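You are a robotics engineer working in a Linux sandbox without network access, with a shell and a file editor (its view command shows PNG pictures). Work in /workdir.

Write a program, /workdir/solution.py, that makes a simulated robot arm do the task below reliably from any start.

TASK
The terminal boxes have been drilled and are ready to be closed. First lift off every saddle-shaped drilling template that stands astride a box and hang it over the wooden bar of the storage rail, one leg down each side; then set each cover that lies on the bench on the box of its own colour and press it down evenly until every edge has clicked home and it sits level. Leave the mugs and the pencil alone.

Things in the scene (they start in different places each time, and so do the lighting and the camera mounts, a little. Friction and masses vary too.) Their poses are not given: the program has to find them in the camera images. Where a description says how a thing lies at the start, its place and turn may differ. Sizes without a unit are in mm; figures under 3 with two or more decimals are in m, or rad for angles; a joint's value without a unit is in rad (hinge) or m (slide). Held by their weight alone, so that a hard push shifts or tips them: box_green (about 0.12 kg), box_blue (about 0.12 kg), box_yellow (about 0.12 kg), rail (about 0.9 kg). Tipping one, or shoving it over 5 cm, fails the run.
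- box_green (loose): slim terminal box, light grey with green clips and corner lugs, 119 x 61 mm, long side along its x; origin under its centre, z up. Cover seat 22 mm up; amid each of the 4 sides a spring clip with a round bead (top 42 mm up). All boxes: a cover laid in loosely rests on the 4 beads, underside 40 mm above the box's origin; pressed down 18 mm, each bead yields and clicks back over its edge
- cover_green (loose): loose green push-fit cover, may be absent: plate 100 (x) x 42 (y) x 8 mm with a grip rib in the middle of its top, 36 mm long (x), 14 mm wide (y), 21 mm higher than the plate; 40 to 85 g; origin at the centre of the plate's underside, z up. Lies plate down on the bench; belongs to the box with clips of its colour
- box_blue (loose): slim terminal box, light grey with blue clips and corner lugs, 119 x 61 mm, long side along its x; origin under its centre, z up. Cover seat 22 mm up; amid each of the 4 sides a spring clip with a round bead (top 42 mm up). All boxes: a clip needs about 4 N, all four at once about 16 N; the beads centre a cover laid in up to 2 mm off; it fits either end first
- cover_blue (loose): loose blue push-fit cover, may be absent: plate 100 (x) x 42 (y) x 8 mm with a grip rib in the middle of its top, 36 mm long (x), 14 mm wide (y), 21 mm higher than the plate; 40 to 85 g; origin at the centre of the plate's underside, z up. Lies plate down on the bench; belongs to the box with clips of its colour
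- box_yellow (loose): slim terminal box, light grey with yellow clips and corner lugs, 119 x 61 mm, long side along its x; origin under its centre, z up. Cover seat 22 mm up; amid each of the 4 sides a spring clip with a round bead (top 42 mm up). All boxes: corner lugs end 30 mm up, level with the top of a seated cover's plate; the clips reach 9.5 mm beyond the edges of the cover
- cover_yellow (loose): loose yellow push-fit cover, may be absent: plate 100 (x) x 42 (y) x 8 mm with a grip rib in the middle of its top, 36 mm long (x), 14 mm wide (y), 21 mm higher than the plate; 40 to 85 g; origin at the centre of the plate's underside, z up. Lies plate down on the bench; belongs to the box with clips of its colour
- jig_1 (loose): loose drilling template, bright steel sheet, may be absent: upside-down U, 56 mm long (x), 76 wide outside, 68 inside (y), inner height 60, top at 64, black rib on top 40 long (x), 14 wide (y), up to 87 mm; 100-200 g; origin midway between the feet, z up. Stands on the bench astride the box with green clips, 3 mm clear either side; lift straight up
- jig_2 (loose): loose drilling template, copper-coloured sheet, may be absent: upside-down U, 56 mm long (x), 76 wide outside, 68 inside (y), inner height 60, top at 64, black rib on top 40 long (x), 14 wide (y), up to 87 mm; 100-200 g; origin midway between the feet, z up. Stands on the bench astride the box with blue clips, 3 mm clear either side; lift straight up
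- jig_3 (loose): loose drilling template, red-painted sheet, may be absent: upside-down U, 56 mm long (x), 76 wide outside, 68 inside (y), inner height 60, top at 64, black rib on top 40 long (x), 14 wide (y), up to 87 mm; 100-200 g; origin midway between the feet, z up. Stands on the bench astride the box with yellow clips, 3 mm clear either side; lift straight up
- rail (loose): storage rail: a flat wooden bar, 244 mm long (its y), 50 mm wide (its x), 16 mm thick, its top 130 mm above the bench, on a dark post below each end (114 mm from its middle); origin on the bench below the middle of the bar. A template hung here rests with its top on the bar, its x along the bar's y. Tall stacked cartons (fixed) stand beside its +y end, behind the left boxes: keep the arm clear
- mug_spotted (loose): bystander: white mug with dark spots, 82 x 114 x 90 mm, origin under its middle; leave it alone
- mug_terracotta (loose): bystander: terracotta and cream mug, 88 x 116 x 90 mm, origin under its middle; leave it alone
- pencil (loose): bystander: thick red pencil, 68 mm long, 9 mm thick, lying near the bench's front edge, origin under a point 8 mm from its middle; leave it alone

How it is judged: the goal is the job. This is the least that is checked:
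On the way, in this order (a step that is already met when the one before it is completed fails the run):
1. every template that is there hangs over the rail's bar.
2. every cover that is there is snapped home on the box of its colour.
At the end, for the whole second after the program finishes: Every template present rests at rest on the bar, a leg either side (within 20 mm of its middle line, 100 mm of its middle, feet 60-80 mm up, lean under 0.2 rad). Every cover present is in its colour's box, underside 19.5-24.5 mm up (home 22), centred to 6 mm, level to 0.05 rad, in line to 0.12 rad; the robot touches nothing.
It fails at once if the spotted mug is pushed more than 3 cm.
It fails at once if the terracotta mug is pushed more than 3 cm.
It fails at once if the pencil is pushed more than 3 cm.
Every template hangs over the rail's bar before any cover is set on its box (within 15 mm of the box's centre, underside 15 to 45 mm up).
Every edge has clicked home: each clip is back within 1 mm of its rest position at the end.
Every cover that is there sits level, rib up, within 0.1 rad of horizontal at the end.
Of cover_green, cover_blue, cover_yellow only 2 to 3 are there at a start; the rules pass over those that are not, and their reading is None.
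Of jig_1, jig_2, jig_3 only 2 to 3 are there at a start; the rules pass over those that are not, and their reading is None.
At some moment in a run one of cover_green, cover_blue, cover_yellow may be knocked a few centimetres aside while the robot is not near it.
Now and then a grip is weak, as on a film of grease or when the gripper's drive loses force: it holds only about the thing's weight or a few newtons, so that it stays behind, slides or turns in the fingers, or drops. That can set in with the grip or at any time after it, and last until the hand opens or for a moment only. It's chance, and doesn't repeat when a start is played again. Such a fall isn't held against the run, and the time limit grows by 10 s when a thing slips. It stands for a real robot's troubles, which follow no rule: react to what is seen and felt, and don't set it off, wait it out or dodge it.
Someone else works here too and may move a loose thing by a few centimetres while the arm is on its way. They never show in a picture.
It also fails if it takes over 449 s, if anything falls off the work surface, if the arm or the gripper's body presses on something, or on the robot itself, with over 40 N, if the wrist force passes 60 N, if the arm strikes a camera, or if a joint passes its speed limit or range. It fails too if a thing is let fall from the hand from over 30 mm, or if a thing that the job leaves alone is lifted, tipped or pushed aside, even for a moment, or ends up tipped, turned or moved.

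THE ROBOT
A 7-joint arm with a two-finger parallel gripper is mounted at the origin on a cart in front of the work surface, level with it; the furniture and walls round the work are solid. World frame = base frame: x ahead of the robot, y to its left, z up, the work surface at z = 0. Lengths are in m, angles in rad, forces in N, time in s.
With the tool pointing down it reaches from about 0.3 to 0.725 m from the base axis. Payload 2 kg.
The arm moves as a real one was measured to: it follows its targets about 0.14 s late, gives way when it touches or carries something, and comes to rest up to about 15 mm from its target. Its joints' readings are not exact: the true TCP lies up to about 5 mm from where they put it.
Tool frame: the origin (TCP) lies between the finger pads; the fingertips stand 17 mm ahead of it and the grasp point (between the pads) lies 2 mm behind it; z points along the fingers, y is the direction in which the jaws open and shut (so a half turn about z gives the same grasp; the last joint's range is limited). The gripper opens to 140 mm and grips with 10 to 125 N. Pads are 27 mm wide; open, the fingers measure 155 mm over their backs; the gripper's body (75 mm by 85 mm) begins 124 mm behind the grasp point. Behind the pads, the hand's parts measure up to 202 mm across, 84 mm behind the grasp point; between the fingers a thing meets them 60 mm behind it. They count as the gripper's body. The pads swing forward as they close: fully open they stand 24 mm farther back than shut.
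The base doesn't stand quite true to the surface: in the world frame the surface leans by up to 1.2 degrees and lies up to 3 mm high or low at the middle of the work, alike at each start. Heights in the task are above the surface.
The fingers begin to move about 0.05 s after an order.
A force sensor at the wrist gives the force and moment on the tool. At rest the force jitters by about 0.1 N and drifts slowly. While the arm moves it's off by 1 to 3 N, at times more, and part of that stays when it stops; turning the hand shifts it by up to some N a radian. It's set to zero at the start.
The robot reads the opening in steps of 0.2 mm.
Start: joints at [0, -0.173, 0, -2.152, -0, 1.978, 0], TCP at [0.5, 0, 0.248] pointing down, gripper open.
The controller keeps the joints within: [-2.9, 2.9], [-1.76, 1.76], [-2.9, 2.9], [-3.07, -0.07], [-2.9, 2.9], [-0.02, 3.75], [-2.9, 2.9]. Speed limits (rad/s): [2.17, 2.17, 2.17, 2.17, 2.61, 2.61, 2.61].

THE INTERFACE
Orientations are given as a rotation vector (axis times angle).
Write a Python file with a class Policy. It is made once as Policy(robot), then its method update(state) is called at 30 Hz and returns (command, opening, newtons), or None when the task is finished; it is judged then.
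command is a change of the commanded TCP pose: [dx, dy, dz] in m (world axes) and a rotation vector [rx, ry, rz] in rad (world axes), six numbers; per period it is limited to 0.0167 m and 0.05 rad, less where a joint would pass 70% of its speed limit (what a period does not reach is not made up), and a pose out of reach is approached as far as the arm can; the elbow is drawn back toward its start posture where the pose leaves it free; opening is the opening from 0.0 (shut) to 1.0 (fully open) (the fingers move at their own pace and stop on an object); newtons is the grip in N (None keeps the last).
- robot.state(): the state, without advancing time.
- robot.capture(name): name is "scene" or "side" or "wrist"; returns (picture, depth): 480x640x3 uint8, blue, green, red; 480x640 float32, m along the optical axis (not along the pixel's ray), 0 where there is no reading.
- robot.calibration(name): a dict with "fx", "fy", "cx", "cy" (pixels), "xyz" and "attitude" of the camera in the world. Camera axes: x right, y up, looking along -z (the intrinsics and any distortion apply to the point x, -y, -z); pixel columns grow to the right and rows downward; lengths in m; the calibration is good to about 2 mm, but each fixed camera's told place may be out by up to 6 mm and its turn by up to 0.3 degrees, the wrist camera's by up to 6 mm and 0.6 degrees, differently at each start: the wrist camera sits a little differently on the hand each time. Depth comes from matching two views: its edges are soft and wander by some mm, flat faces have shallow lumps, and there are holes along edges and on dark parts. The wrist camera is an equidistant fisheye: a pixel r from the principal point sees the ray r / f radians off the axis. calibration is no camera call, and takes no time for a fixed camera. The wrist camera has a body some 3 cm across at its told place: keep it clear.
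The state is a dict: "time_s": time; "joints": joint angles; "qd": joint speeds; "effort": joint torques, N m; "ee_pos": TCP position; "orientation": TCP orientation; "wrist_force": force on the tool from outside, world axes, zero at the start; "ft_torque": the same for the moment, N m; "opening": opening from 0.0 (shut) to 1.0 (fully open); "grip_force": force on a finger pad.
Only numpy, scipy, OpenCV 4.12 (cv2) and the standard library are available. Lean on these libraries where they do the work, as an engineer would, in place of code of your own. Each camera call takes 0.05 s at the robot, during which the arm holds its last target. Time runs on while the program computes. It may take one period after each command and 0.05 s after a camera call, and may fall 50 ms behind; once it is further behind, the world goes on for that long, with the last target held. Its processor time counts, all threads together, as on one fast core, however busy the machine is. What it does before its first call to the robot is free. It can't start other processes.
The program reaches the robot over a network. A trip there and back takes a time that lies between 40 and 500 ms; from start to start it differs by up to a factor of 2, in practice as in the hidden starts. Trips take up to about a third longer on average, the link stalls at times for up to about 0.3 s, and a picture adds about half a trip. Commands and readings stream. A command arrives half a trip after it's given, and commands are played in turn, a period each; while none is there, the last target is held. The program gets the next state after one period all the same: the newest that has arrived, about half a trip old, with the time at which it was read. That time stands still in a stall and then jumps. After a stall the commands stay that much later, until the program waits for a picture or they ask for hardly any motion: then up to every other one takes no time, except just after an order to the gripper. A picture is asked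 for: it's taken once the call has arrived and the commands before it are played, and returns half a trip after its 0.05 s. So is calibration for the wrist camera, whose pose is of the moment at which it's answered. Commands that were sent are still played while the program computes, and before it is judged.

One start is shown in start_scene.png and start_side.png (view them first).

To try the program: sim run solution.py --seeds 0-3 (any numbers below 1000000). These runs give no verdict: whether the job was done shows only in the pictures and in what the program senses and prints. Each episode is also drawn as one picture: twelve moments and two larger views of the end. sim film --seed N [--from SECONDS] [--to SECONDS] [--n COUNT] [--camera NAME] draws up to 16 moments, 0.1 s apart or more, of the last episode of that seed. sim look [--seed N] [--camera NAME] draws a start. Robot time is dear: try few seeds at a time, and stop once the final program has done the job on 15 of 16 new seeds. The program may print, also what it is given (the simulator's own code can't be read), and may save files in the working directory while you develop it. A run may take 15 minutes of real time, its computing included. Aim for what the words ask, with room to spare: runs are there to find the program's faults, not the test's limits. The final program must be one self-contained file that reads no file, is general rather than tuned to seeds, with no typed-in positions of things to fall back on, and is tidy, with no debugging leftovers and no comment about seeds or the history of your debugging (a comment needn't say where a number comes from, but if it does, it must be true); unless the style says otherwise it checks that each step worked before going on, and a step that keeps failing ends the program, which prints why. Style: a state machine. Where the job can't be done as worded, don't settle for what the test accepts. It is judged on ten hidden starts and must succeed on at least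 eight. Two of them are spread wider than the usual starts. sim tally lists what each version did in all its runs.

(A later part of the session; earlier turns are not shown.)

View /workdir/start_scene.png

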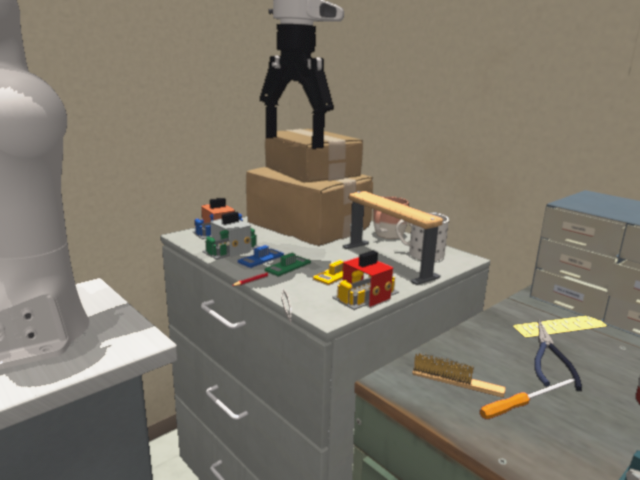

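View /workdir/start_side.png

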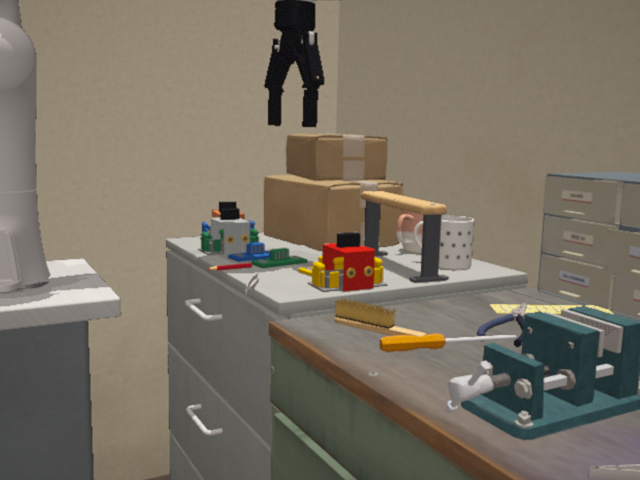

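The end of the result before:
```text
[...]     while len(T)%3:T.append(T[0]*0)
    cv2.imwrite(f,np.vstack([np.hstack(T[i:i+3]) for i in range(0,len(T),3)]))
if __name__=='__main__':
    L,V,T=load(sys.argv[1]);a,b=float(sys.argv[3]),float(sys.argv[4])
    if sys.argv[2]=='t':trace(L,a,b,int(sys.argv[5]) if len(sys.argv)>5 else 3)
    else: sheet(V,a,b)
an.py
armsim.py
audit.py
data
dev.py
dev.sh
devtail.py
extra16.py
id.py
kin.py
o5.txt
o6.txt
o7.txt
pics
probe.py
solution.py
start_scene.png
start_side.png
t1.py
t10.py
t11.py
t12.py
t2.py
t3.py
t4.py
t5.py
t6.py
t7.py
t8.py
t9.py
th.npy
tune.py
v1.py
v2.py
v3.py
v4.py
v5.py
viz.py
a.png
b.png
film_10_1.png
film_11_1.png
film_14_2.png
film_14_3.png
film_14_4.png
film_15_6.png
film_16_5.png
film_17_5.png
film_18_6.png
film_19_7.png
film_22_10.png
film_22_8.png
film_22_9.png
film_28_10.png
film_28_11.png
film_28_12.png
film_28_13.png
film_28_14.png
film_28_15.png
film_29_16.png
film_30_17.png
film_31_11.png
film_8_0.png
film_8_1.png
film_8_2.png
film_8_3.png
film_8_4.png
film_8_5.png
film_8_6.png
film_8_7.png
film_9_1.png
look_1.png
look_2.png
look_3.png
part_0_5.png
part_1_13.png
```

```bash
cd /workdir && sed -n 338,406p solution.py
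```

```bash
cd /workdir && sed -n 700,1010p solution.py
```

```bash
cd /workdir && sed -n 1010,1311p solution.py
```

View /workdir/pics/film_29_16.png

View /workdir/start_scene.png

```text
            best[np.linalg.norm(xy - xy[cell], axis=2) < 0.05] = -np.inf
        return matches

    def refine(self, shape, start, colour=None):
        """Polish a placing and rate it: for the main face and for the rib, how well the evidence
        agrees and how much of the face is seen."""
        step, half = 0.001, round(radius_of(shape) + 0.015, 3)
        low = start[:2, 3] - half
        xy, local = grid(low, low + 2 * half, step), grid((step / 2 - half,) * 2, (half, half), step)
        layers = [self.evidence(face, start[2, 3], colour, xy) for face in shape]
        smooth = [cv2.GaussianBlur(layer, (0, 0), 1.5) for layer in layers]
        distances = [outside(face, local) for face in shape]
        faces = [local[distance < 0] for distance in distances]
        rims = [local[(distance > 0.002) & (distance < 0.007)] for distance in distances]

        def placed(p):
            return start @ flat(p[0] * step, p[1] * step, 0, p[2] * step / half)

        def read(layer, spots, placing):
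            return sample(layer, (spots @ placing[:2, :2].T + placing[:2, 3] - low) / step)

        def cost(p):
            placing = placed(p)
            return 0.3 * p @ p - sum(read(layer, spots, placing).sum() for layer, spots in zip(smooth, faces))

        simplex = np.vstack([np.zeros(3), 2 * np.eye(3)])
        placing = placed(minimize(cost, np.zeros(3), method="Nelder-Mead",
                                  options={"initial_simplex": simplex, "xatol": 0.1, "fatol": 1.0}).x)
        ratings = []
        for layer, face, rim in zip(layers, faces, rims):
            values, spill = read(layer, face, placing), np.maximum(read(layer, rim, placing), 0).sum()
            ratings.append(((values.sum() - spill) / (np.abs(values).sum() + spill + 1), np.maximum(values, 0).mean()))
        return Match(placing, *ratings[0], *ratings[-1])

    def find_all(self, shape, count, **where):
        return [facing(match.pose, 0) for match in self.search(shape, count=count, **where) if is_sound(match, shape)]

    def find(self, shape, **where):
        return next(iter(self.find_all(shape, 1, **where)), None)

    def find_leaning(self, shape, colour=None, near=None, besides=()):
        """A thing that rests on something else, perhaps aslant: it is sought on every flat patch."""
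        view, top = self.view, shape[0].height
        mask = view.valid & ~view.dark & (self.height > top / 2) & (self.height < (0.08 if colour else 0.21))
        mask &= view.colours[colour] if colour else ~(view.colours["green"] | view.colours["blue"])
        points = self.points[::2, ::2][mask[::2, ::2]].astype(float)
        points = points[np.all((points[:, :2] > WORKSPACE[0]) & (points[:, :2] < WORKSPACE[1]), axis=1)]
        if near is not None:
            points = points[np.linalg.norm(points[:, :2] - near[:2, 3], axis=1) < 0.09]
        for centre, normal in flat_patches(points, radius_of(shape))[:14]:
            axis = np.cross((0, 0, 1), normal)
            frame = pose(centre, axis / np.sinc(np.arccos(min(normal[2], 1.0)) / np.pi)) @ flat(z=-top)
            match = Scan(view, self.frame @ frame).search(shape, colour=colour, near=np.eye(4), within=0.05)[0]
            found = facing(frame @ match.pose, 0)
            if (match.agreement > 0.55 and match.seen > 0.3 and match.rib_agreement > 0.3 and match.rib_seen > 0.3
                    and all(apart(found, other) > 0.045 for other in besides)):
                return found
        return None

    def find_toppled(self, shape, near=None):
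        for match in self.search(shape, near=near, count=2):
            if is_sound(match, shape) and match.seen > 0.45:
                return match.pose
        return None

    def free_spot(self, size, near, obstacles, vacated=None):
        """The barest patch of bench for a footprint, not far off and with room for the hand."""
        step = np.array(size) / 40
        xy = grid(WORKSPACE[0] / step, WORKSPACE[1] / step, 1) * step
```

```text
            yield from self.creep(down, np.clip(3 * (self.wanted[2, 3] - goal[2, 3]), 0.005, limit))
        yield from self.wait(self.lag, self.BUT_HEIGHT)
        self.rebase_height()
        return self.hand[2, 3] - goal[2, 3]

    def press(self, home, down):
        """Push down until the hand is at the height of home and feels the seat, or meets too much;
        then take the load off. The jolt of the click does not count as force."""
        rest, free_bias = self.force[2], self.bias
        while self.wanted[2, 3] > home[2, 3] - 0.06:
            push, left = min(force[2] for force in self.forces) - rest, self.hand[2, 3] - home[2, 3]
            if push > PRESS_LIMIT or (push > PRESS_HOME and left < 0.002):
                break
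            yield from self.creep(down, 0.011)
        yield from self.wait(self.lag)
        self.rebase_height()
        for bias in np.linspace(self.bias, free_bias * (1, 1, 0, 1, 1, 1), 20):
            self.bias = bias
            yield from self.tick()

    def rebase_height(self):
        """Count the hand's true height as the wanted one, without moving the target."""
        offset = np.array([0, 0, self.hand[2, 3] - self.wanted[2, 3], 0, 0, 0])
        self.wanted, self.bias = displaced(self.wanted, offset), self.bias - offset

    def set_jaws(self, opening):
        self.holding, self.opening = False, opening
        yield from self.wait(self.lag)
        for _ in range(RATE):
            if abs(self.gap - opening) < 0.002:
                return
            yield from self.tick()

    def grip(self, width):
        self.opening = 0.0
        yield from self.wait(self.lag + 0.25)
        while self.stale:
            yield from self.tick()
        if abs(self.gap - width) > 0.007:
            raise StepFailed(f"the jaws stopped at {self.gap * 1000:.0f} mm instead of {width * 1000:.0f} mm")
        if self.state["grip_force"] < GRIP_FORCE / 2:
            raise StepFailed("the grip is weak")
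        self.holding = True


# ---------------------------------------------------------------- the job

def round_trip(robot):
    """The link's usual round trip, timed on calls that have to wait for their answer."""
    times = []
    for _ in range(4):
        robot.calibration("wrist")
        times.append(robot.state()["time_s"])
    return np.median(np.diff(times))


class State(Enum):
    CALIBRATE = auto()
    INSPECT_RAIL = auto()
    SURVEY = auto()
    SEEK_TEMPLATE = auto()
    PICK_TEMPLATE = auto()
    CARRY_TEMPLATE = auto()
    HANG_TEMPLATE = auto()
    RIGHT_TEMPLATE = auto()
    MEASURE_BOX = auto()
    DRAW_OUT_COVER = auto()
    PICK_COVER = auto()
    ALIGN_COVER = auto()
    REMEASURE = auto()
    PRESS_COVER = auto()
    CHECK_COVER = auto()
    PRESS_AGAIN = auto()
    WITHDRAW = auto()
    DONE = auto()


class Policy:
    """Each state is a generator method that yields commands and returns the next state."""

    def __init__(self, robot):
        self.robot = robot
        state = robot.state()
        self.camera = Camera(robot.calibration("wrist"), hand_pose(state))
        self.arm = Arm(robot.state(), round_trip(robot))
        self.overview = hand_pose(state)
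        self.bench = np.eye(4)
        self.view = self.scan = None
        self.bench_scan = self.rail_scan = None
        self.cartons = None         # points on them
        self.rail, self.hung, self.standing = None, [], []
        self.template_count = LEAST_COUNT
        self.boxes, self.covers_seen, self.closed = {}, set(), set()
        self.colour = None          # of the cover in work; None while it is a template
        self.thing = None           # where the thing in work lies or lay
        self.held = None            # its pose in the hand
        self.lying = None           # its shape, if it is a toppled template
        self.failed_state = None
        self.machine = self.run()

    def update(self, state):
        self.arm.sense(state)
        if state["time_s"] > TIME_LIMIT:
            self.say("giving up: out of time")
            return None
        return next(self.machine, None)

    def run(self):
        """The state machine. It ends when the job is done, or when a step is tried or fails too often
        without anything more getting hung or closed."""
        state, tries, failures, reason = State.CALIBRATE, Counter(), Counter(), "it has no effect"
        while state is not State.DONE:
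            step = (state, len(self.hung), len(self.closed))
            tries[step] += state not in (State.SURVEY, State.INSPECT_RAIL, State.WITHDRAW)
            if tries[step] > MAX_TRIES or failures[step] >= MAX_FAILURES:
                with suppress(StepFailed):
                    yield from self.let_go()
                self.say(f"giving up at {state.name}: {reason}")
                return
            self.say(state.name)
            try:
                state = yield from getattr(self, state.name.lower())()
            except StepFailed as failure:
                failures[step] += 1
                reason = str(failure)
                self.say(f"{state.name} failed: {reason}")
                self.failed_state, state = state, State.WITHDRAW
        self.say("the job is done")

    def say(self, text):
        print(f"{self.arm.state['time_s']:6.1f} s  {text}")

    # ---- helpers; their poses are in the bench frame

    @property
    def here(self):
        return inv(self.bench) @ self.arm.wanted

    @property
    def shape(self):
        return COVER if self.colour else TEMPLATE

    @property
    def obstacles(self):
        """Points on the cartons, and on the side of the rail as it is when templates hang on it."""
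        if self.rail is None:
            return self.cartons
        along, z = grid((-0.12, HUNG_FEET - 0.002), (0.125, 0.14), 0.004).reshape(-1, 2).T
        side = np.where(np.abs(along) < 0.105, 0.041, 0.025)
        return np.vstack([self.cartons] + [transform(self.rail, np.c_[along, share * side, z]) for share in (0, 0.5, 1)])

    @property
    def lane(self):
        """The x up to which the hand passes cartons and rail with a load."""
        return np.percentile(self.obstacles[:, 0], 1) - 0.088 if len(self.obstacles) else self.overview[0, 3]

    def is_blocked(self, hand, margin=0.006):
        x, y, z = transform(inv(hand), self.obstacles).T
        return any(np.sum((z > bottom - margin) & (z < top) & (np.abs(x) < half_x + margin)
                          & (np.abs(y) < half_y + margin)) > 5 for bottom, top, half_x, half_y in HAND_BLOCKS)

    def go(self, goal, **how):
        """A straight move. A long turn is split, so that it cannot take the way round the back."""
        here = self.here
        if abs(yaw_of(goal) - yaw_of(here)) > 2.6:
            midway = flat(*(here + goal)[:3, 3] / 2, (yaw_of(here) + yaw_of(goal)) / 2)
            yield from self.arm.move(self.bench @ midway, **how)
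        yield from self.arm.move(self.bench @ goal, **how)

    def go_exactly(self, goal, distance, angle=0.02):
        yield from self.go(goal, speed=0.05, axes=Arm.ALL_AXES)
        return (yield from self.arm.settle(distance, angle))

    def rise(self, z, speed=0.08):
        if z > self.here[2, 3]:
            yield from self.go(flat(z=z - self.here[2, 3]) @ self.here, speed=speed, axes=Arm.BUT_HEIGHT)

    def lower(self, goal, speed, force):
        return (yield from self.arm.lower(self.bench @ goal, -self.bench[:3, 2], speed, force))

    def travel(self, goal, speed=0.25):
        """Go to the goal at the greater of the two heights, keeping to the lane clear of cartons and rail."""
        here = self.here
        z = max(here[2, 3], goal[2, 3])
        if z > here[2, 3] + 0.005:
            yield from self.go(flat(z=z - here[2, 3]) @ here, speed=speed)
        if apart(here, goal) > 0.08:
            for end in (here, goal):
                if end[0, 3] > self.lane + 0.02:
                    yield from self.go(flat(self.lane, end[1, 3], z, yaw_of(end)), speed=speed)
        if z > goal[2, 3] + 0.005:
            yield from self.go(flat(z=z - goal[2, 3]) @ goal, speed=speed)
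        yield from self.go(goal, speed=speed)

    def look(self, band=0.012):
        yield from self.arm.come_to_rest()
        picture, depth = self.robot.capture("wrist")
        self.arm.catch_up(self.robot.state())
        self.view = View(self.camera, picture, depth, self.arm.hand)
        self.bench = self.view.bench(self.bench, band)
        self.scan = Scan(self.view, self.bench)

    def find_held(self):
        held = find_held(self.view, self.shape, self.colour)
        if held is None:
            raise StepFailed("the thing is not seen in the hand")
        return held

    def find_again(self):
        """The thing in work, in the latest picture."""
        found = self.scan.find(self.shape, colour=self.colour, near=self.thing)
        if found is None:
            found = self.scan.find_leaning(self.shape, self.colour, near=self.thing, besides=self.hung)
        elif self.colour:
            traced = self.scan.trace(cover_outline, found, self.colour, self.view.dark)
            found = found if traced is None else traced
        if found is None:
            raise StepFailed("the thing is no longer seen")
        return facing(found, yaw_of(self.thing))

    def find_box(self, colour):
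        match = self.scan.search(BOX, colour=colour, near=self.boxes.pop(colour, None))[0]
        if match.agreement < 0.15 or match.seen < 0.3:
            raise StepFailed(f"the {colour} box is not seen")
        self.boxes[colour] = facing(match.pose, 0)
        return self.boxes[colour]

    def look_into_box(self):
        self.arm.opening = LOOK_OPENING
        yield from self.travel(at_height(self.boxes[self.colour], 0.11))
        yield from self.look()
        return self.find_box(self.colour)

    def trace_box(self):
        box = self.scan.trace_box(self.boxes[self.colour], self.colour)
        if box is not None:
            self.boxes[self.colour] = box

    def find_rail(self):
        match = self.scan.search(BAR, near=self.rail)[0]
        if match.agreement < 0.4 or match.seen < 0.2 - 0.06 * len(self.hung):
            raise StepFailed("the rail is not seen")
        self.rail = facing(match.pose, np.pi / 2)

    def over_rib(self, clearance):
        """The upright hand pose with the fingertips this far above the foot of the thing's rib."""
        plate, rib = (self.thing @ flat(z=face.height) for face in self.shape)
        middle = (plate[:2, 3] + rib[:2, 3]) / 2
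        return flat(*middle, plate[2, 3] + 0.02 * lean_of(self.thing) + clearance + TIP, yaw_of(self.thing))

    def pick(self, opening):
        """Take the thing in work by its rib and lift it a little."""
        rib = self.shape[1].height - self.shape[0].height
        self.arm.opening = LOOK_OPENING
        above = self.over_rib(rib + 0.030)
        yield from self.travel(at_height(above, max(above[2, 3], 0.075 + TIP)))
        for attempt in range(5):
            yield from self.look()
            before, self.thing = self.thing, self.find_again()
            if self.colour and self.is_blocked(self.over_rib(0.002), margin=0.002):
                raise StepFailed("there is no room for the hand above the cover")
            if attempt and apart(before, self.thing) < 0.004:
                break
            if apart(before, self.thing) > 0.012:
                yield from self.travel(at_height(self.thing, max(self.here[2, 3], above[2, 3])))
            self.arm.opening = opening + 0.03 * lean_of(self.thing)
            yield from self.go_exactly(self.over_rib(rib + 0.012), 0.002)
        else:
            raise StepFailed("the thing does not stay in one place")
        self.thing = self.thing @ flat(yaw=(inv(self.thing) @ before)[1, 0] / 2)
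        yield from self.go_exactly(self.over_rib(rib + 0.006), 0.001)
        if (yield from self.lower(self.over_rib(0.002), 0.03, 5.0)) > 0.006:
            raise StepFailed("the fingers met something above the rib's foot")
        yield from self.arm.grip(RIB_WIDTH)
        self.held = inv(self.arm.hand) @ self.bench @ self.thing
        yield from self.rise(self.here[2, 3] + 0.018, speed=0.04)
        yield from self.look()
        gripped, self.held = self.held, self.find_held()
        if sag(self.held, self.shape) > sag(gripped, self.shape) + 0.003 + 0.02 * lean_of(self.thing):
            raise StepFailed("the thing slides in the fingers")
        if self.arm.state["grip_force"] < GRIP_FORCE / 2:
            raise StepFailed("the grip has gone weak")

    def set_down(self):
        """Put the held thing back, or on a bare patch if it did not lie on the bench or has gone far."""
        place = self.thing
        if place[2, 3] > 0.003 or lean_of(place) > 0.03 or (not self.colour and apart(place, self.here) > 0.01):
            place = self.bench_scan.free_spot(self.shape[0].patches[0][2:], self.here, self.obstacles)
        goal = at_height(place, place[2, 3] - self.held[2, 3]) @ flat(x=-self.held[0, 3])
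        if apart(goal, self.here) > 0.01:
            yield from self.travel(at_height(goal, max(self.here[2, 3], goal[2, 3] + 0.07)), speed=0.15)
            yield from self.arm.settle(0.002, 0.03)
        yield from self.lower(flat(z=-0.001) @ goal, 0.04, 5.0)

    def let_go(self):
        """Set down what is held, open and back off."""
        if self.arm.holding:
            yield from self.set_down()
        yield from self.arm.set_jaws(np.clip(self.arm.gap + 0.008, RIB_WIDTH + 0.006, FULL_OPENING))
        if self.here[2, 3] < self.overview[2, 3] - 0.03:
            back_off = 0.03 + 0.08 * np.sin(lean_of(self.here))
            yield from self.go(self.here @ flat(z=back_off), speed=0.08, axes=Arm.ALL_AXES)

    def free_slot(self):
        """The place along the bar for the next template."""
        taken = np.array([(inv(self.rail) @ template)[0, 3] for template in self.hung])
        places = np.arange(-0.090, 0.0901, 0.001)
        room = np.abs(places[:, None] - taken).min(axis=1, initial=1.0)
        if room.max() < 0.060:
            raise StepFailed("no room is left on the bar")
        preferred = SLOT_PITCH * ((self.template_count - 1) / 2 - len(taken))
```

```text
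        preferred = SLOT_PITCH * ((self.template_count - 1) / 2 - len(taken))
        places = places[room >= min(room.max(), 0.066)]
        return places[np.abs(places - preferred).argmin()]

    def find_hung(self):
        found = self.scan.find_all(TEMPLATE, 3, base=HUNG_FEET, near=self.rail, within=0.12)
        self.hung = []
        for template in found:
            along, across = (inv(self.rail) @ template)[:2, 3]
            if abs(along) < 0.097 and abs(across) < 0.015 and all(apart(template, t) > 0.03 for t in self.hung):
                self.hung.append(template)

    def before_bar(self, z):
        """The hand pose in front of the bar, turned along it, from which the whole bar is seen."""
        return self.rail @ flat(0.035, 0.14, z)

    # ---- states

    def calibrate(self):
        shots = []
        for opening in (FULL_OPENING, 0.040):
            yield from self.arm.set_jaws(opening)
            yield from self.look(band=0.025)
            shots.append((self.view.picture, self.arm.gap))
        if not self.camera.calibrate(shots):
            raise StepFailed("the fingertips are not made out in the picture")
        white = np.median(self.view.picture[self.view.valid & (np.abs(self.scan.height) < 0.002)], axis=0)
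        self.camera.white_balance = white.min() / white
        tall = self.scan.tall_points()
        self.cartons = tall[(tall[:, 1] > 0) & (tall[:, 0] > self.overview[0, 3])]
        return State.SURVEY

    def survey(self):
        """Take stock from above and choose the next piece of work."""
        self.colour = None
        yield from self.travel(self.overview)
        yield from self.arm.set_jaws(FULL_OPENING)
        yield from self.look()
        self.arm.opening, self.bench_scan = LOOK_OPENING, self.scan
        if self.rail is None:
            self.find_rail()
        self.standing = sorted(self.scan.find_all(TEMPLATE, 3), key=lambda template: template[1, 3])
        self.template_count = min(max(self.template_count, len(self.standing) + len(self.hung)), len(COLOURS))
        if self.standing:
            self.thing = facing(self.standing.pop(0), 0.5)
            return State.PICK_TEMPLATE
        if len(self.hung) < self.template_count:
            return State.SEEK_TEMPLATE
        covers = {}
        for colour in set(COLOURS) - self.closed:
            cover = self.scan.find(COVER, colour=colour)
            if cover is None:
                cover = self.scan.find_leaning(COVER, colour)
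            if cover is None and colour in self.covers_seen and self.rail_scan is not None:
                cover = self.rail_scan.find(COVER, colour=colour)
            if cover is not None:
                covers[colour] = cover
                self.covers_seen.add(colour)
                self.find_box(colour)
        if covers:
            # The outermost box first, so that no cover is carried over a closed box.
            self.colour = max(covers, key=lambda colour: abs(self.boxes[colour][1, 3]))
            self.thing = covers[self.colour]
            return State.CHECK_COVER if apart(self.thing, self.boxes[self.colour]) < 0.015 else State.MEASURE_BOX
        if self.covers_seen - self.closed or len(self.closed) < LEAST_COUNT:
            raise StepFailed("a cover is neither on its box nor to be seen rib up")
        return State.DONE

    def seek_template(self):
        """Look for a template that has fallen, in the last pictures of the bench and of the rail."""
        yield from self.arm.tick()
        for scan in filter(None, (self.bench_scan, self.rail_scan)):
            found = scan.find_leaning(TEMPLATE, besides=self.hung)
            if found is not None:
                self.thing = facing(found, 0.5)
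                return State.PICK_TEMPLATE
            for shape in (ON_SIDE, ON_END):
                found = scan.find_toppled(shape)
                if found is not None:
                    self.thing, self.lying = found, shape
                    return State.RIGHT_TEMPLATE
        raise StepFailed("a template is not on the rail, and not to be seen in a way that it can be gripped")

    def right_template(self):
        """Grip a toppled template from above, lean the hand over until it nearly stands, and let it
        rock on to its feet. The camera has to be on the rib's side, which ends up on top; where the
        wrist does not turn that far, the template is only turned round for the next try."""
        height, width = (0.076, 0.056) if self.lying is ON_SIDE else (0.056, 0.076)
        grasp = flat(0.018, 0, max(height - 0.022, BEAD_HEIGHT + BEAD_RADIUS + 0.002) + TIP, np.pi)
        bearing = np.arctan2(self.thing[1, 3], self.thing[0, 3])
        in_reach = abs(yaw_of(self.thing @ grasp) - bearing) < 2.6
        if not in_reach:
            grasp = grasp @ flat(yaw=np.pi)
        yield from self.go(flat(*self.here[:3, 3], yaw_of(self.thing @ grasp)))
        self.arm.opening = width + 0.020
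        yield from self.travel(at_height(self.thing @ grasp, 0.14))
        yield from self.look()
        found = self.scan.find_toppled(self.lying, near=self.thing)
        if found is None or (inv(self.thing) @ found)[0, 0] < 0.95:
            raise StepFailed("the toppled template is no longer seen")
        yield from self.go_exactly(found @ flat(z=0.032) @ grasp, 0.002)
        if (yield from self.lower(found @ grasp, 0.03, 5.0)) > 0.005:
            raise StepFailed("the fingers met something beside the toppled template")
        yield from self.arm.grip(width)
        yield from self.rise(self.here[2, 3] + 0.06)
        spot = self.bench_scan.free_spot((0.085, 0.085), found, self.obstacles, vacated=found)
        if in_reach:
            spot = spot @ flat(yaw=RIGHTING_YAW)
            upright = pose((-0.032, 0, height / 2), (0, np.pi / 2, 0))
            goal = spot @ pose((0, 0, height / 2 * np.sin(ROCK)), (0, ROCK, 0)) @ inv(upright) @ grasp
        else:
            goal = spot @ flat(yaw=np.pi / 2) @ grasp
        clear = at_height(goal, 0.16)
        yield from self.go(clear)
        yield from self.go(flat(z=0.055) @ goal, turn_speed=0.6)
        yield from self.arm.settle(0.003, 0.03)
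        yield from self.lower(flat(z=-0.003) @ goal, 0.03, 5.0)
        yield from self.arm.set_jaws(width + 0.020)
        yield from self.rise(clear[2, 3])
        yield from self.go(clear, turn_speed=0.6)
        self.rail_scan = None
        return State.SURVEY

    def pick_template(self):
        yield from self.pick(0.034)
        return State.CARRY_TEMPLATE

    def carry_template(self):
        drop, start = -self.held[2, 3], self.here
        front = self.before_bar(BAR_TOP + 0.018 + drop)
        turning_place = flat(min(front[0, 3], self.lane), front[1, 3], 0, yaw_of(start))
        lane_start = flat(min(start[0, 3], self.lane), start[1, 3])
        path = [a + share * (b - a) for a, b in ((start, lane_start), (lane_start, turning_place), (turning_place, front))
                for share in np.linspace(0, 1, 20)]
        in_the_way = len(self.hung) + len(self.standing) + 1 < self.template_count or any(
            apart(spot, other) < min(apart(start, other) - 0.004, 0.11) for spot in path for other in self.standing)
        yield from self.rise((0.102 if in_the_way else 0.058) + drop)
        if start[2, 3] < BAR_TOP + drop - 0.07 or apart(start, self.rail) > 0.14:
            yield from self.travel(at_height(turning_place, self.here[2, 3]))
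        else:
            yield from self.rise(BAR_TOP + 0.040 + drop)
        yield from self.go(front)
        return State.HANG_TEMPLATE

    def hang_template(self):
        for _ in range(3):
            yield from self.look()
            self.held = self.find_held()
            self.find_rail()
            self.find_hung()
            slot = self.rail @ flat(x=self.free_slot())
            above = slot @ flat(z=BAR_TOP + 0.015) @ inv(self.held)
            yield from self.rise(above[2, 3] - 0.005)
            yield from self.go(above, speed=0.2)
            yield from self.look()
            self.held = self.find_held()
            match = self.scan.refine(BAR, self.rail)
            if match.agreement > 0.5 and apart(match.pose, self.rail) < 0.010:
                slot = flat(*(match.pose - self.rail)[:2, 3]) @ slot
                yield from self.go_exactly(slot @ flat(z=BAR_TOP + 0.010) @ inv(self.held), 0.002)
                if (yield from self.lower(slot @ flat(z=HUNG_FEET - 0.001) @ inv(self.held), 0.05, 6.0)) < 0.015:
                    yield from self.arm.set_jaws(0.040)
                    yield from self.rise(BAR_TOP + 0.075, speed=0.12)
                    return State.INSPECT_RAIL
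                yield from self.rise(above[2, 3])
            self.say("the bar is not where it was seen")
            yield from self.go(self.before_bar(above[2, 3]))
        raise StepFailed("the template does not go over the bar")

    def inspect_rail(self):
        self.arm.opening = LOOK_OPENING
        yield from self.go(self.before_bar(self.overview[2, 3] + 0.02) @ flat(x=0.03))
        yield from self.look()
        self.find_rail()
        self.find_hung()
        self.rail_scan = self.scan
        self.say(f"{len(self.hung)} of {self.template_count} templates hang on the bar")
        yield from self.go(flat(self.lane, self.here[1, 3], self.overview[2, 3]))
        return State.SURVEY

    def measure_box(self):
        self.rail_scan = None       # it is out of date once a cover is moved
        yield from self.look_into_box()
        self.trace_box()
        return State.DRAW_OUT_COVER if self.is_blocked(self.over_rib(0.002)) else State.PICK_COVER

    def draw_out_cover(self):
        """A cover close to the rail or the cartons is fetched with the hand leaning back, and put in the open."""
        for lean in np.arange(0.25, 0.9, 0.1):
            grasp = pose((-0.004, 0, COVER[0].height + 0.002 + PAD_WIDTH / 2 * np.sin(lean)), (0, -lean, 0)) @ flat(z=TIP)
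            if not self.is_blocked(self.thing @ grasp, margin=0.008):
                break
        else:
            raise StepFailed("the cover lies where the hand cannot get at it")
        back_off = flat(z=0.034 / np.cos(lean))
        front = self.thing @ flat(-0.04, 0, 0.03) @ grasp @ back_off
        yield from self.travel(at_height(front, max(front[2, 3], 0.11)))
        yield from self.go(front, turn_speed=0.7)
        yield from self.look()
        before, self.thing = self.thing, self.find_again()
        if apart(before, self.thing) > 0.01 and self.is_blocked(self.thing @ grasp):
            raise StepFailed("the cover is not where it was seen")
        self.arm.opening = 0.030
        yield from self.go_exactly(self.thing @ grasp @ back_off, 0.002)
        yield from self.go_exactly(self.thing @ flat(z=0.004) @ grasp, 0.002)
        yield from self.lower(self.thing @ grasp, 0.01, 5.0)
        yield from self.arm.grip(RIB_WIDTH)
        yield from self.go(self.thing @ grasp @ back_off, speed=0.05, axes=Arm.ALL_AXES)
        yield from self.go(self.thing @ flat(x=-0.04) @ grasp @ back_off, speed=0.1)
        self.thing = self.bench_scan.free_spot(COVER[0].patches[0][2:], self.thing, self.obstacles)
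        yield from self.rise(COVER_CLEARANCE + grasp[2, 3])
        yield from self.go(self.thing @ flat(z=COVER_CLEARANCE) @ grasp, speed=0.15)
        yield from self.arm.settle(0.003, 0.03)
        yield from self.lower(self.thing @ flat(z=-0.001) @ grasp, 0.04, 5.0)
        yield from self.arm.set_jaws(0.028)
        yield from self.rise(0.10)
        return State.PICK_COVER

    def pick_cover(self):
        yield from self.pick(0.028)
        return State.ALIGN_COVER

    def align_cover(self):
        """Bring the cover just above its box and take out what is left of the offset."""
        if sag(self.held, COVER) > 0.010 or abs(self.held[2, 0]) > 0.1:
            raise StepFailed("the cover has slid or turned in the fingers")
        box = self.boxes[self.colour]
        yield from self.travel(box @ flat(z=COVER_CLEARANCE) @ inv(self.held))
        yield from self.go_exactly(box @ flat(z=LOOSE + 0.009) @ inv(self.held), 0.0012)
        yield from self.look()
        held, match = self.find_held(), self.scan.refine(BOX, box, self.colour)
        slid, moved = difference(held, self.held), difference(match.pose, box)
        self.say(f"align slid {(slid*1e3).round(1)} {(moved*1e3).round(1)} {match.agreement:.2f}")
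        if abs(slid[2]) > 0.0015 or abs(slid[4]) > 0.05:
            self.held = held
            return State.REMEASURE
        if match.agreement < 0.55 or np.hypot(*moved[:2]) > 0.005 or abs(moved[5]) > 0.035:
            return State.REMEASURE
        box = flat(*moved[:2]) @ box
        traced = self.scan.trace_box(box, self.colour, yaw_spread=0.001)
        if traced is not None and apart(traced, box) < 0.002:
            self.say(f"trace {(difference(traced, box)*1e3).round(1)}")
            box = traced
        self.boxes[self.colour] = box
        if not (yield from self.go_exactly(box @ flat(z=LOOSE + 0.005) @ inv(self.held), 0.0006, 0.012)):
            return State.ALIGN_COVER
        return State.PRESS_COVER

    def remeasure(self):
        """The box or the held cover has shifted: measure both in one picture, from beside the box."""
        box = self.boxes[self.colour]
        yield from self.travel(flat(-0.004, -0.06 * np.sign(box[1, 3]), COVER_CLEARANCE) @ box @ inv(self.held))
        yield from self.look()
        self.held = self.find_held()
        self.find_box(self.colour)
        self.trace_box()
        return State.ALIGN_COVER

    def press_cover(self):
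        home = self.bench @ self.boxes[self.colour] @ flat(z=SEAT) @ inv(self.held)
        yield from self.arm.press(home, -self.bench[:3, 2])
        if self.arm.hand[2, 3] - home[2, 3] > LOOSE - SEAT - 0.003:
            self.say("the cover sticks on top of the beads")
            return State.REMEASURE
        yield from self.arm.set_jaws(RIB_WIDTH + 0.005)
        yield from self.rise(self.here[2, 3] + 0.05)
        return State.CHECK_COVER

    def check_cover(self):
        box = yield from self.look_into_box()
        heights = self.scan.plate_heights(box) - COVER[0].height
        self.say(f"the {self.colour} cover's underside is {np.round(heights * 1000, 1)} mm up")
        if np.all(np.abs(heights - SEAT) < 0.002):
            self.closed.add(self.colour)
            return State.SURVEY
        self.thing = self.scan.find_leaning(COVER, self.colour, near=box)
        if self.thing is None:
            raise StepFailed("the cover is not on its box")
        offset, turn = apart(self.thing, box), abs((inv(box) @ self.thing)[1, 0])
        caught = offset < 0.006 and np.any(heights < LOOSE - 0.004)
        if caught or (offset < 0.002 and turn < 0.03):
            return State.PRESS_AGAIN
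        return State.PICK_COVER

    def press_again(self):
        """A cover that lies loosely in its box, or has clicked in only in part, is pushed on its rib with the shut fingers."""
        box, reach = self.boxes[self.colour], COVER[1].height + 0.001 + TIP
        yield from self.arm.set_jaws(0.0)
        yield from self.go_exactly(box @ flat(z=LOOSE + 0.006 + reach), 0.001)
        yield from self.arm.press(self.bench @ box @ flat(z=SEAT + reach), -self.bench[:3, 2])
        yield from self.rise(self.here[2, 3] + 0.03)
        return State.CHECK_COVER

    def withdraw(self):
        """After a failure: get the hand free, then take stock anew."""
        yield from self.let_go()
        if self.cartons is None:
            return State.CALIBRATE
        if self.rail is not None and not self.colour and self.failed_state is not State.PICK_TEMPLATE:
            yield from self.travel(at_height(self.here, self.overview[2, 3]))
            return State.INSPECT_RAIL
        return State.SURVEY
```

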